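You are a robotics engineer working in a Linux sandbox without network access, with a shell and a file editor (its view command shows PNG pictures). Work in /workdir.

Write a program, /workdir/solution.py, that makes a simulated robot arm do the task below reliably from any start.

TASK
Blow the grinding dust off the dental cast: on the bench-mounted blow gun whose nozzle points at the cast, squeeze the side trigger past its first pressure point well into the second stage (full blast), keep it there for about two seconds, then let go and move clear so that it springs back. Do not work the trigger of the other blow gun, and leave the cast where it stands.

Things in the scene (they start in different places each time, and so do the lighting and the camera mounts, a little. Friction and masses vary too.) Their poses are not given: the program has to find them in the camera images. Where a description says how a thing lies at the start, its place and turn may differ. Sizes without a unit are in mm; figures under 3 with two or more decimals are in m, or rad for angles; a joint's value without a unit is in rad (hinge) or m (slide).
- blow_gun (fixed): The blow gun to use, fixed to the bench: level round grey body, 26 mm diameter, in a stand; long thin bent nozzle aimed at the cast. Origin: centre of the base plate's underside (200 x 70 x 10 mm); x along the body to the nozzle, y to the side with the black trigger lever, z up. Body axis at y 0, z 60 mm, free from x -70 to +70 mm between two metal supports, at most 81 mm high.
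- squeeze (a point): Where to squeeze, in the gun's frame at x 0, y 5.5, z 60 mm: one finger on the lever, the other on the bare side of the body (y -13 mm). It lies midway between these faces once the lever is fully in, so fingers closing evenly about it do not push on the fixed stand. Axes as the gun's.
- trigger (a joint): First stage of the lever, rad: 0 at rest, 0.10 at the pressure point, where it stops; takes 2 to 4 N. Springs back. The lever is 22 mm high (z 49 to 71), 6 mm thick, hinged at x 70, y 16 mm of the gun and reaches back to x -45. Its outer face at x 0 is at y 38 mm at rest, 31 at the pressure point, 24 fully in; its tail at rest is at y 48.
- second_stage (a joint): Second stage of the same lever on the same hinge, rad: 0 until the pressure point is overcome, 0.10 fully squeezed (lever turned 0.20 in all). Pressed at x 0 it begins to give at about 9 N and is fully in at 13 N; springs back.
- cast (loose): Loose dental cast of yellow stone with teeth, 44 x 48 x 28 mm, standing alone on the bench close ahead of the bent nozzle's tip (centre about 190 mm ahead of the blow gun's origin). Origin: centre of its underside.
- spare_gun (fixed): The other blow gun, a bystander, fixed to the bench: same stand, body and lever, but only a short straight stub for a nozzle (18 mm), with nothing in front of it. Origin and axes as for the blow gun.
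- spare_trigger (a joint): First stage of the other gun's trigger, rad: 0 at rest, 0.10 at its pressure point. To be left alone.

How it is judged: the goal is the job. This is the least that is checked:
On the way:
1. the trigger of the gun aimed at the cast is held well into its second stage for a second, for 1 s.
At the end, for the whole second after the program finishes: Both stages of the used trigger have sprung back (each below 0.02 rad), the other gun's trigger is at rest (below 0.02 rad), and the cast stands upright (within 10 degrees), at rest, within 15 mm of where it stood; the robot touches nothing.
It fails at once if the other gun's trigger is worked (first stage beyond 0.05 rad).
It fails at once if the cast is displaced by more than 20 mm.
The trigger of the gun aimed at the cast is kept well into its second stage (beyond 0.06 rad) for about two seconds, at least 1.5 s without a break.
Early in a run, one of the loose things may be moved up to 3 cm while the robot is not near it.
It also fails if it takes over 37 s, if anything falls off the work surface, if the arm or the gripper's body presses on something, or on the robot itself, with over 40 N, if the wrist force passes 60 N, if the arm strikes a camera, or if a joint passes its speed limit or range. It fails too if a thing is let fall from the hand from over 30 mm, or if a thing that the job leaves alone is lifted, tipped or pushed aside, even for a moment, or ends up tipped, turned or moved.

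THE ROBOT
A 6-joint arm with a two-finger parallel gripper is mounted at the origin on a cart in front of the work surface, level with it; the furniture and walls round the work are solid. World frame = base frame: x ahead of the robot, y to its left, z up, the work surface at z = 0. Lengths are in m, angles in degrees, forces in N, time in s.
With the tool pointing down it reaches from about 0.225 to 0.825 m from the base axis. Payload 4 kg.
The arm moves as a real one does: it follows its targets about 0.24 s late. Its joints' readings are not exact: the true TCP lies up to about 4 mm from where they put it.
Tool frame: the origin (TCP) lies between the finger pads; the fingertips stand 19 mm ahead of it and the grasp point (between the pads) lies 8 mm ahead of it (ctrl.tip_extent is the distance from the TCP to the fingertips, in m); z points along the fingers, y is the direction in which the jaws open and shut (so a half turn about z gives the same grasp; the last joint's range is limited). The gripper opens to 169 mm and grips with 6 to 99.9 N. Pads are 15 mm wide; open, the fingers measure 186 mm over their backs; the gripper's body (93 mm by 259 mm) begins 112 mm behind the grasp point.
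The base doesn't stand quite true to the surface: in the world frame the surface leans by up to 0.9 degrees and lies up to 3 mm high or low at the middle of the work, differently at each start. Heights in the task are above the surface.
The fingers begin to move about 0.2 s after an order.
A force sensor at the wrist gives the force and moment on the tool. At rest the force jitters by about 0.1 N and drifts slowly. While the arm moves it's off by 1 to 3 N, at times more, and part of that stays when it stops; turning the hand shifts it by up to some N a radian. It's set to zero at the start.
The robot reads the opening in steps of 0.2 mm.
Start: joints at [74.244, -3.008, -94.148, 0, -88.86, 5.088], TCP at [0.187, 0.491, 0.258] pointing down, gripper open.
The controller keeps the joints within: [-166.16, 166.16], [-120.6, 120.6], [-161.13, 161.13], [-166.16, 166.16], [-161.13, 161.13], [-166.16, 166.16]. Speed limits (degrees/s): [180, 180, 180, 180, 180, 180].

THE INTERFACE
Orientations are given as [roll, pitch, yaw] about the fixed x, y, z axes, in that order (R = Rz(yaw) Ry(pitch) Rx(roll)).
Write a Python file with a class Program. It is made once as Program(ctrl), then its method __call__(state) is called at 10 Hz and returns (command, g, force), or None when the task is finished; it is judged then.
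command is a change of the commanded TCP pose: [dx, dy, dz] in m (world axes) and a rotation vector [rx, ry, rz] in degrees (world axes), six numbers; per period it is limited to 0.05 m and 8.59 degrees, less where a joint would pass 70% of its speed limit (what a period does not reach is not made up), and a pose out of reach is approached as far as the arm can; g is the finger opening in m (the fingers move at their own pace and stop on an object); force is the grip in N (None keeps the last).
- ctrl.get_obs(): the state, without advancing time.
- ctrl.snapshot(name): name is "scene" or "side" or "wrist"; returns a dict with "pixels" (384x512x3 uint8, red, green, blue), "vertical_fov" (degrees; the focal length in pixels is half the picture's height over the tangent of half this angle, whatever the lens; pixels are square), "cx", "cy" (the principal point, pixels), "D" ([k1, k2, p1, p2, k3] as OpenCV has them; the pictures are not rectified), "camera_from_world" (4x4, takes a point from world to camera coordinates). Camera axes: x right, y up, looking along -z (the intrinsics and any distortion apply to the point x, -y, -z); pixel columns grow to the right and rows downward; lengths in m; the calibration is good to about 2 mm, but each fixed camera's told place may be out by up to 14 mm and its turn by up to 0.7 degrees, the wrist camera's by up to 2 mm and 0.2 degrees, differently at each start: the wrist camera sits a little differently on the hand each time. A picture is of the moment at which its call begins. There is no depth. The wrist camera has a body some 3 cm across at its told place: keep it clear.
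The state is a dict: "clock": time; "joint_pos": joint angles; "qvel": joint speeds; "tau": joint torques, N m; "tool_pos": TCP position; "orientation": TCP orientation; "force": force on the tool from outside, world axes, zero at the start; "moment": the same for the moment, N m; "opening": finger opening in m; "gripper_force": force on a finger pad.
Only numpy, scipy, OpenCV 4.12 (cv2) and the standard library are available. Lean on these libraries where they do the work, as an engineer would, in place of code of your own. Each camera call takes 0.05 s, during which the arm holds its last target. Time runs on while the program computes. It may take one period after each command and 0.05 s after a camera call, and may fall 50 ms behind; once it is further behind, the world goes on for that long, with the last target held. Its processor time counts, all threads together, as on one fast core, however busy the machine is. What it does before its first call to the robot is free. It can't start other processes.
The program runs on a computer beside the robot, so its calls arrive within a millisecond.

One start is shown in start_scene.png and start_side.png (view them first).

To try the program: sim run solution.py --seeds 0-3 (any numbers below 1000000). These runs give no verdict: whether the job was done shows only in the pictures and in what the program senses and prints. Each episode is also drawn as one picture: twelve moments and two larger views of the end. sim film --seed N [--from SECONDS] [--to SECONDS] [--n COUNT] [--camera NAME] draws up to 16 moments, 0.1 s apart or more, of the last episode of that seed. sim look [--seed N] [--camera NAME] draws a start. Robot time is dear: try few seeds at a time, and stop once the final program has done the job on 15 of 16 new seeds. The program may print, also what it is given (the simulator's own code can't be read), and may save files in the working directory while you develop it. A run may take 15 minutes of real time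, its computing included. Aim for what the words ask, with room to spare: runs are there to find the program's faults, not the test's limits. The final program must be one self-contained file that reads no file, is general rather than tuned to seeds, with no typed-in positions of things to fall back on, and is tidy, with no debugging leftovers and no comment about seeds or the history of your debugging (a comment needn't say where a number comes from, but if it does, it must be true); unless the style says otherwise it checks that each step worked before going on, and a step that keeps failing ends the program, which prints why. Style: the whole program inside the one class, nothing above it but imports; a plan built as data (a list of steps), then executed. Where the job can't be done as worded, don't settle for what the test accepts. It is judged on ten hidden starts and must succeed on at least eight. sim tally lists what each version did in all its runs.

View /workdir/start_scene.png

View /workdir/start_side.png

```bash
cd /workdir; ls -la; sim --help; nproc
```

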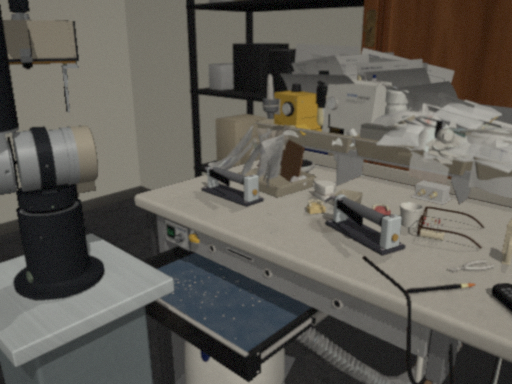

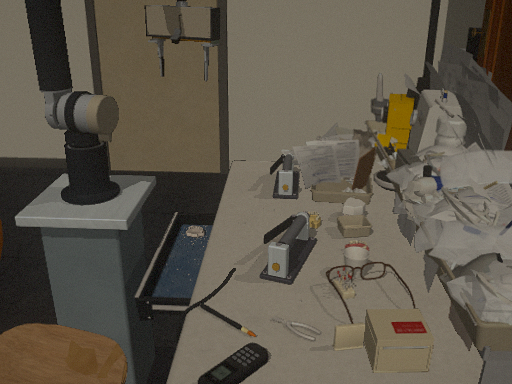

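```text
total 644
drwxr-xr-x  3 agent agent   4096 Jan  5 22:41 .
drwxr-xr-x 23 root  root    4096 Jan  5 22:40 ..
drwxr-xr-x  2 agent agent   4096 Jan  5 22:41 pics
-rw-r--r--  1 agent agent 310927 Jan  1  1970 start_scene.png
-rw-r--r--  1 agent agent 332755 Jan  1  1970 start_side.png
usage: sim [-h] {run,look,film,tally} ...

positional arguments:
  {run,look,film,tally}

options:
  -h, --help            show this help message and exit
4
```

```bash
cd /workdir; for c in run look film tally; do sim $c --help; done; for s in 1 2 3 4 5 6; do sim look --seed $s --camera side; sim look --seed $s --camera scene; done; sim look --seed 1 --camera wrist; ls pics; python3 -c "import cv2,scipy,numpy;print(cv2.__version__,scipy.__version__,numpy.__version__)"
```

```text
usage: sim run [-h] [--seeds SEEDS] [--film] program

positional arguments:
  program

options:
  -h, --help     show this help message and exit
  --seeds SEEDS
  --film
usage: sim look [-h] [--seed SEED] [--camera CAMERA]

options:
  -h, --help       show this help message and exit
  --seed SEED
  --camera CAMERA
usage: sim film [-h] [--seed SEED] [--from START] [--to STOP] [--n N]
                [--camera CAMERA]

options:
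  -h, --help       show this help message and exit
  --seed SEED
  --from START
  --to STOP
  --n N
  --camera CAMERA
usage: sim tally [-h] [program]

positional arguments:
  program

options:
  -h, --help  show this help message and exit
picture: /workdir/pics/look_1.png
picture: /workdir/pics/look_2.png
picture: /workdir/pics/look_3.png
picture: /workdir/pics/look_4.png
picture: /workdir/pics/look_5.png
picture: /workdir/pics/look_6.png
picture: /workdir/pics/look_7.png
picture: /workdir/pics/look_8.png
picture: /workdir/pics/look_9.png
picture: /workdir/pics/look_10.png
picture: /workdir/pics/look_11.png
picture: /workdir/pics/look_12.png
picture: /workdir/pics/look_13.png
look_1.png
look_10.png
look_11.png
look_12.png
look_13.png
look_2.png
look_3.png
look_4.png
look_5.png
look_6.png
look_7.png
look_8.png
look_9.png
4.12.0 1.16.1 2.3.5
```

```bash
cd /workdir; python3 -c "
import cv2,numpy as np
im=[cv2.imread(f'pics/look_{i}.png') for i in range(1,14)]
print([i.shape for i in im])
cv2.imwrite('m1.png',np.vstack([np.hstack(im[0:6:2]),np.hstack(im[6:12:2])]))
cv2.imwrite('m2.png',np.vstack([np.hstack(im[1:6:2]),np.hstack(im[7:12:2])]))
"
```

View /workdir/m1.png

View /workdir/m2.png

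View /workdir/pics/look_13.png

```text
[(384, 512, 3), (384, 512, 3), (384, 512, 3), (384, 512, 3), (384, 512, 3), (384, 512, 3), (384, 512, 3), (384, 512, 3), (384, 512, 3), (384, 512, 3), (384, 512, 3), (384, 512, 3), (384, 512, 3)]
```

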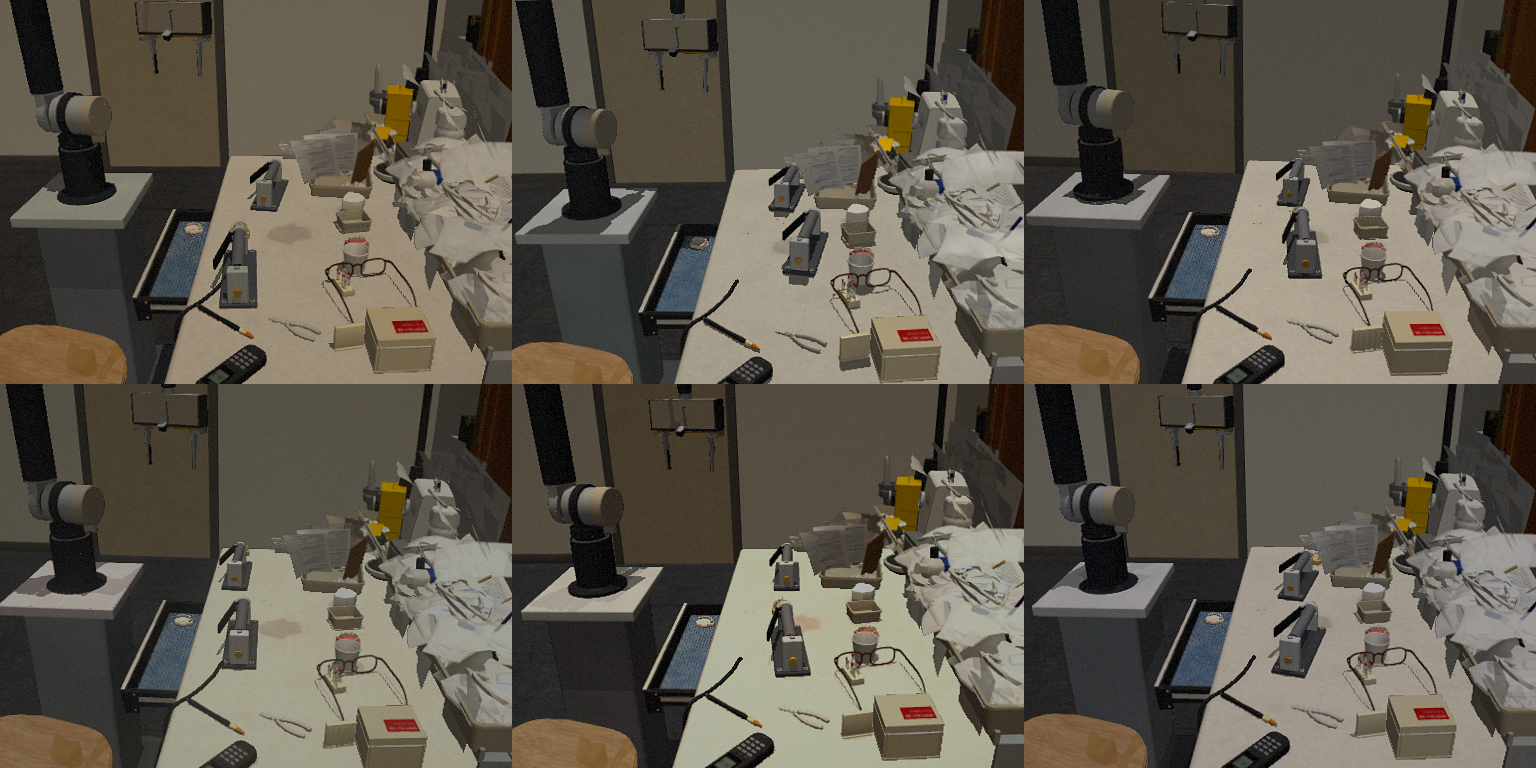

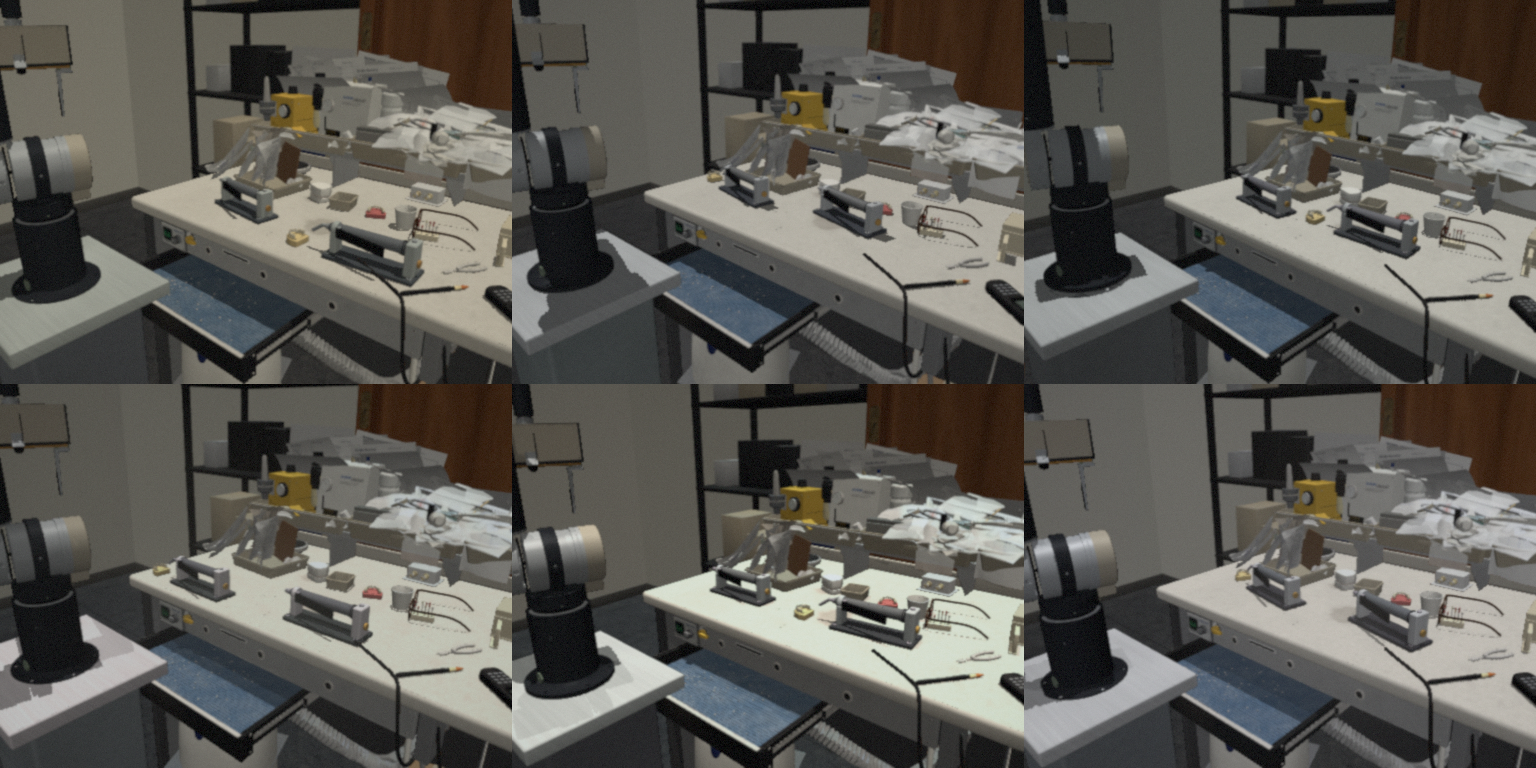

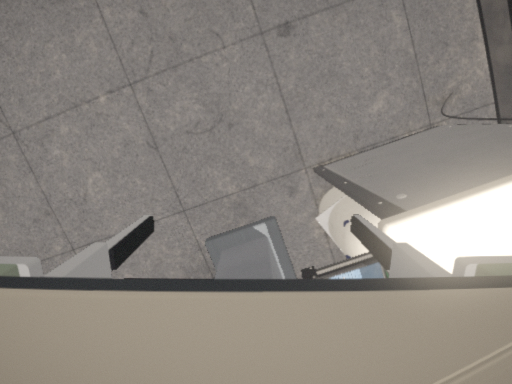

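```bash
cd /workdir; mkdir -p data; cat > probe.py <<'E'
import numpy as np, pickle
from scipy.spatial.transform import Rotation as R
class Program:
    def __init__(s,c):
        np.set_printoptions(precision=4,suppress=True)
        o=c.get_obs(); print(o,c.tip_extent)
        T=np.eye(4);T[:3,:3]=R.from_euler('xyz',o['orientation'],degrees=True).as_matrix();T[:3,3]=o['tool_pos']
        d={}
        for n in ('scene','side','wrist'):
            p=c.snapshot(n); d[n]=p; print(n,{k:v for k,v in p.items() if k not in('pixels','camera_from_world')}); print(np.linalg.inv(p['camera_from_world']))
        print(np.linalg.inv(T)@np.linalg.inv(p['camera_from_world']))
        pickle.dump(d,open('data/p0.pkl','wb'))
    def __call__(s,st): return None
E
sim run probe.py --seeds 1
```

```text
seed 1: ran (1.45 s)
  peaks (forces smoothed over 0.04 s; joint_speed as a share of its limit): {'wrist_N': 0.03, 'joint_speed': 0.0}
  printed:
    {'clock': 0.0, 'joint_pos': array([ 74.3305,  -3.0092, -94.2704,   0.1963, -88.9251,   5.004 ]), 'qvel': array([ 0.0041, -0.0015, -0.0248,  0.0082,  0.0457,  0.034 ]), 'tau': array([ -0.2679, -24.5737,  22.2154,  -1.3711,   0.0496,   0.0372]), 'tool_pos': array([0.1845, 0.4901, 0.2562]), 'orientation': array([-179.8208,    0.2027,   69.3228]), 'force': array([0., 0., 0.]), 'moment': array([0.0083, 0.0055, 0.0031]), 'gripper_force': 0.0, 'opening': 0.169021} 0.019
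    scene {'vertical_fov': 45.90188294552455, 'cx': 259.8825939686469, 'cy': 191.59136829828034, 'D': array([-0.0338,  0.    ,  0.    ,  0.    ,  0.    ])}
    [[ 0.6737  0.2501 -0.6954 -0.2949]
     [-0.7389  0.2112 -0.6398 -0.8158]
     [-0.0132  0.9449  0.3271  0.45  ]
     [ 0.      0.      0.      1.    ]]
    side {'vertical_fov': 41.28667686186797, 'cx': 262.3913251615371, 'cy': 187.6103262636332, 'D': array([-0.0636,  0.    ,  0.    ,  0.    ,  0.    ])}
    [[ 0.9991  0.0104  0.0418  0.5612]
     [ 0.0342  0.3982 -0.9167 -1.2868]
     [-0.0262  0.9172  0.3975  0.5672]
     [ 0.      0.      0.      1.    ]]
    wrist {'vertical_fov': 70.03944490252742, 'cx': 256.25822632181126, 'cy': 192.6603410214677, 'D': array([-0.0427,  0.    ,  0.    ,  0.    ,  0.    ])}
    [[ 0.9359  0.3423  0.0834  0.2149]
     [-0.3523  0.9107  0.2156  0.5625]
     [-0.0022 -0.2312  0.9729  0.4616]
     [ 0.      0.      0.      1.    ]]
    [[ 0.0009  0.9737  0.2277  0.0778]
     [ 1.     -0.0007 -0.0012  0.0022]
     [-0.001   0.2277 -0.9737 -0.2057]
     [ 0.      0.      0.      1.    ]]
1 run
```

```bash
cd /workdir; cat > t.py <<'E'
import numpy as np,pickle,cv2
d=pickle.load(open('data/p0.pkl','rb'))
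def bp(p,uv,z=0):
    f=192/np.tan(np.radians(p['vertical_fov']/2));K=np.array([[f,0,p['cx']],[0,f,p['cy']],[0,0,1]])
    n=cv2.undistortPoints(np.array(uv,float).reshape(-1,1,2),K,p['D']).reshape(-1,2)
    T=np.linalg.inv(p['camera_from_world']);r=np.c_[n[:,0],-n[:,1],-np.ones(len(n))]@T[:3,:3].T
    return (T[:3,3]+r*((z-T[2,3])/r[:,2])[:,None]).round(3)
print(bp(d['side'],[(238,307),(265,210),(230,157),(165,380),(340,195),(352,232),(355,268),(290,278),(315,195)]))
print(bp(d['scene'],[(297,241),(372,270),(246,213),(134,202)]))
E
python3 t.py
cat > probe.py <<'E'
import numpy as np, pickle, time
from scipy.spatial.transform import Rotation as R
class Program:
    def __init__(s,c):
        s.c=c; s.g=s.run(); s.d=[]
    def __call__(s,st):
        s.st=st; return next(s.g,None)
    def run(s):
        s.p=s.st['tool_pos'].copy(); s.r=R.from_euler('xyz',s.st['orientation'],degrees=True)
        for n in('scene','side'): s.d.append((s.c.snapshot(n),s.st))
        for p,y in [((.40,.05,.36),0),((.44,.2,.16),90),((.44,-.2,.16),90)]:
            r=R.from_euler('xyz',[180,0,y],degrees=True); dp=np.array(p)-s.p; dr=(r*s.r.inv()).as_rotvec(degrees=True)
            n=int(max(np.linalg.norm(dp)/.02,np.linalg.norm(dr)/4))+2
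            u=np.linspace(0,1,n+1); u=np.diff(3*u*u-2*u**3)
            for k in u: yield np.r_[dp*k,dr*k],.169,None
            s.p=np.array(p); s.r=r
            for i in range(8):
                yield np.zeros(6),.169,None
                print(i,(s.st['tool_pos']-p).round(4),s.st['orientation'].round(2),s.st['force'].round(1))
            print(s.st['joint_pos'])
            s.d.append((s.c.snapshot('wrist'),s.st))
        pickle.dump(s.d,open('data/a%d.pkl'%(time.time()*1000),'wb'))
E
sim run probe.py --seeds 1-2; ls data
```

```text
[[ 0.476 -0.525  0.   ]
 [ 0.513 -0.122  0.   ]
 [ 0.387  0.276  0.   ]
 [ 0.379 -0.708  0.   ]
 [ 0.712 -0.034  0.   ]
 [ 0.718 -0.242  0.   ]
 [ 0.705 -0.396  0.   ]
 [ 0.572 -0.431 -0.   ]
 [ 0.645 -0.032  0.   ]]
[[ 0.46  -0.235  0.   ]
 [ 0.451 -0.434  0.   ]
 [ 0.509 -0.025  0.   ]
 [ 0.36   0.28   0.   ]]
seed 1: ran (11.25 s)
  peaks (forces smoothed over 0.04 s; joint_speed as a share of its limit): {'wrist_N': 0.98, 'joint_speed': 0.26}
  printed:
    0 [-0.0018  0.0055 -0.0006] [ 1.7978e+02 -1.1000e-01  5.1000e-01] [-1.8 -0.2  0.1]
    1 [0.0002 0.0028 0.0004] [ 1.7979e+02 -1.4000e-01  1.2000e-01] [-2.  -0.3  0. ]
    2 [0.0012 0.0016 0.0008] [ 1.7979e+02 -1.6000e-01 -5.0000e-02] [-1.8 -0.   0. ]
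    3 [0.0017 0.0011 0.0011] [ 1.7979e+02 -1.7000e-01 -1.1000e-01] [-1.6  0.1 -0.1]
    4 [0.002  0.0008 0.0012] [ 1.798e+02 -1.800e-01 -1.400e-01] [-1.9  0.  -0. ]
    5 [0.0021 0.0007 0.0013] [ 1.798e+02 -1.800e-01 -1.500e-01] [-1.8  0.1  0.1]
    6 [0.0022 0.0006 0.0013] [ 1.798e+02 -1.900e-01 -1.500e-01] [-1.8  0.2 -0.1]
    7 [0.0022 0.0005 0.0013] [ 1.798e+02 -1.900e-01 -1.600e-01] [-1.8  0.2 -0.1]
    [  13.97872727  -18.73423368  -96.67508991   -0.24625995 -101.92733632
       14.08844713]
    0 [ 0.0016 -0.0012  0.0053] [179.79  -0.19  88.56] [ 0.5  0.8 -0.3]
    1 [ 0.0019 -0.0001  0.0033] [179.8   -0.19  89.27] [0.3 0.8 0.2]
    2 [0.0022 0.0003 0.0024] [179.8   -0.19  89.61] [ 0.1  0.4 -0.2]
    3 [0.0023 0.0004 0.0019] [179.8   -0.2   89.75] [ 0.3  0.4 -0. ]
    4 [0.0023 0.0005 0.0016] [179.81  -0.2   89.81] [0.3 0.5 0.1]
    5 [0.0023 0.0005 0.0015] [179.81  -0.2   89.83] [0.3 0.4 0.1]
    6 [0.0023 0.0005 0.0014] [179.81  -0.2   89.84] [0.4 0.5 0.1]
    7 [0.0023 0.0005 0.0014] [179.82  -0.2   89.84] [0.3 0.5 0.1]
    [ 2.98210030e+01 -7.41916386e+00 -1.08436489e+02  8.67536876e-02
     -7.87227348e+01 -6.00320889e+01]
    0 [0.001  0.0083 0.0009] [179.9   -0.21  89.68] [0.7 0.1 0.4]
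    1 [0.0015 0.0043 0.0011] [179.87  -0.22  89.76] [0.5 0.5 0.1]
    2 [0.0019 0.0025 0.0012] [179.85  -0.22  89.81] [ 0.3  0.5 -0.2]
    3 [0.0021 0.0016 0.0012] [179.84  -0.22  89.84] [ 0.4  0.6 -0.1]
    4 [0.0023 0.0012 0.0013] [179.83  -0.21  89.85] [0.4 0.7 0.1]
    5 [0.0023 0.001  0.0013] [179.83  -0.21  89.86] [0.4 0.6 0.1]
    6 [0.0023 0.0009 0.0013] [179.83  -0.21  89.85] [0.3 0.6 0.2]
    7 [0.0023 0.0008 0.0013] [179.82  -0.21  89.85] [0.3 0.6 0.1]
    [ -18.93955945   -7.32634806 -108.3451372     0.26357461  -78.88354395
     -108.83800079]
seed 2: ran (11.25 s)
  peaks (forces smoothed over 0.04 s; joint_speed as a share of its limit): {'wrist_N': 1.25, 'joint_speed': 0.26}
  printed:
    0 [-0.0023  0.0049  0.0008] [ 1.7979e+02 -1.7000e-01  6.8000e-01] [-0.8 -0.3 -0.2]
    1 [-0.0005  0.0021  0.0017] [179.79  -0.18   0.29] [-0.3 -0.6  0. ]
    2 [0.0004 0.0008 0.0021] [ 1.7979e+02 -1.7000e-01  1.2000e-01] [-0.5 -0.3 -0.2]
    3 [0.0009 0.0003 0.0024] [ 1.7979e+02 -1.8000e-01  5.0000e-02] [-0.6 -0.4 -0. ]
    4 [0.0011 0.0001 0.0025] [ 1.7979e+02 -1.8000e-01  3.0000e-02] [-0.5 -0.4 -0.1]
    5 [ 0.0012 -0.      0.0026] [ 1.7979e+02 -1.8000e-01  3.0000e-02] [-0.6 -0.4 -0.1]
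    6 [0.0012 0.0001 0.0026] [ 1.7979e+02 -1.8000e-01  5.0000e-02] [-0.5 -0.4 -0. ]
    7 [0.0012 0.0004 0.0026] [ 1.7979e+02 -1.9000e-01  9.0000e-02] [-0.5 -0.4  0.1]
    [  13.99124873  -18.83402362  -96.60679476   -0.24920711 -102.09612123
       13.85155058]
    0 [ 0.0012 -0.0024  0.0066] [179.72  -0.2   88.64] [ 0.   0.7 -0.3]
    1 [ 0.0014 -0.0012  0.0047] [179.76  -0.19  89.38] [ 0.1 -0.1 -0.1]
    2 [ 0.0014 -0.0007  0.0037] [179.77  -0.19  89.74] [ 0.1  0.4 -0. ]
    3 [ 0.0014 -0.0004  0.0032] [179.78  -0.19  89.9 ] [ 0.2 -0.   0.1]
    4 [ 0.0014 -0.0003  0.003 ] [179.79  -0.19  89.96] [ 0.2  0.  -0.1]
    5 [ 0.0014 -0.0003  0.0028] [179.8   -0.19  89.99] [ 0.  -0.1 -0.1]
    6 [ 0.0014 -0.0003  0.0028] [179.8   -0.19  90.  ] [ 0.1  0.  -0. ]
    7 [ 0.0013 -0.0003  0.0027] [179.81  -0.19  90.  ] [ 0.1 -0.1  0.1]
    [ 2.98139074e+01 -7.63906298e+00 -1.08495207e+02  6.76868354e-02
     -7.88837465e+01 -6.01999323e+01]
    0 [-0.      0.0075  0.0022] [179.89  -0.2   89.84] [ 0.4 -0.2 -0.7]
    1 [0.0005 0.0036 0.0024] [179.86  -0.2   89.92] [ 0.3 -0.3 -0.1]
    2 [0.0009 0.0017 0.0025] [179.84  -0.2   89.97] [0.1 0.2 0.1]
    3 [0.0011 0.0009 0.0025] [179.83  -0.2   90.01] [ 0.1  0.  -0.1]
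    4 [0.0014 0.0007 0.0026] [179.82  -0.2   90.05] [ 0.  -0.1 -0.1]
    5 [0.0017 0.0012 0.0026] [179.83  -0.2   90.15] [ 0.2 -0.1  0.1]
    6 [0.0018 0.0012 0.0026] [179.82  -0.21  90.19] [ 0.1  0.2 -0. ]
    7 [0.0015 0.0008 0.0026] [179.83  -0.22  90.14] [ 0.   0.2 -0. ]
    [ -18.9739596    -7.46562675 -108.33194976    0.26530225  -79.04446322
     -109.15960148]
seed 1 drawn, picture: /workdir/pics/film_3_1.png
seed 2 drawn, picture: /workdir/pics/film_3_2.png
2 run
a1799214528065.pkl
a1799214528431.pkl
p0.pkl
```

```bash
cd /workdir; python3 -c "
import cv2,numpy as np,pickle,glob
rows=[np.hstack([p['pixels'][...,::-1] for p,s in pickle.load(open(f,'rb'))[2:]]) for f in sorted(glob.glob('data/a*.pkl'))]
cv2.imwrite('m1.png',np.vstack(rows))
"
```

View /workdir/m1.png

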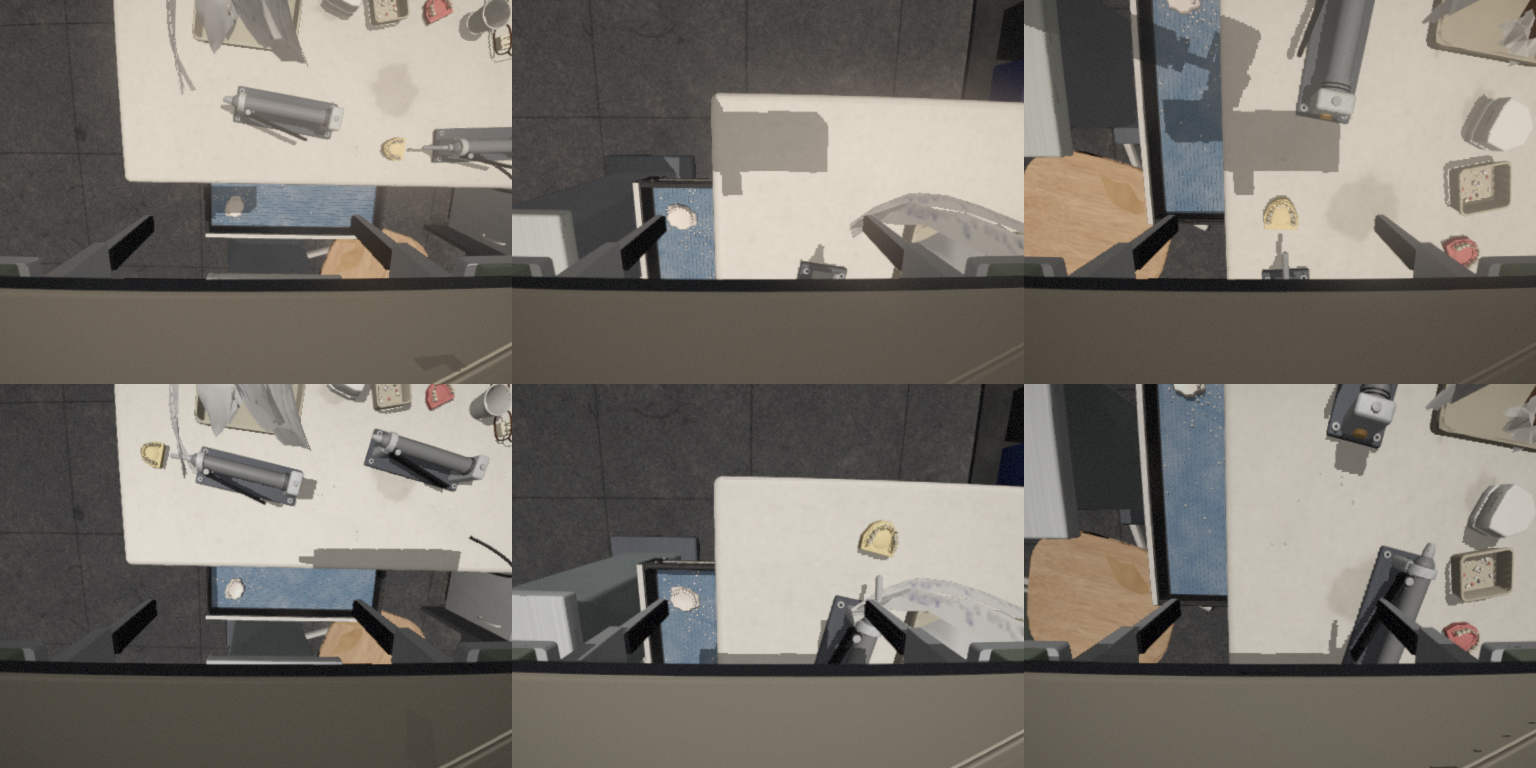

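```bash
cd /workdir; cat > t.py <<'E'
import cv2,numpy as np,pickle,glob
def proj(p,P):
    f=192/np.tan(np.radians(p['vertical_fov']/2));T=p['camera_from_world']
    c=P@T[:3,:3].T+T[:3,3]; x=c[...,0]/-c[...,2]; y=c[...,1]/c[...,2]; k=1+p['D'][0]*(x*x+y*y)
    return np.stack([f*x*k+p['cx'],f*y*k+p['cy']],-1).astype('f4')
out=[]
for f in sorted(glob.glob('data/a*.pkl')):
    p=pickle.load(open(f,'rb'))[2][0]
    Y,X=np.meshgrid(np.arange(.3,-.5,-.0006),np.arange(.68,.35,-.0006))
    out.append(cv2.remap(p['pixels'][...,::-1].copy(),proj(p,np.dstack([X,Y,X*0+.01])),None,cv2.INTER_CUBIC))
cv2.imwrite('m1.png',np.vstack(out))
E
python3 t.py
```

View /workdir/m1.png

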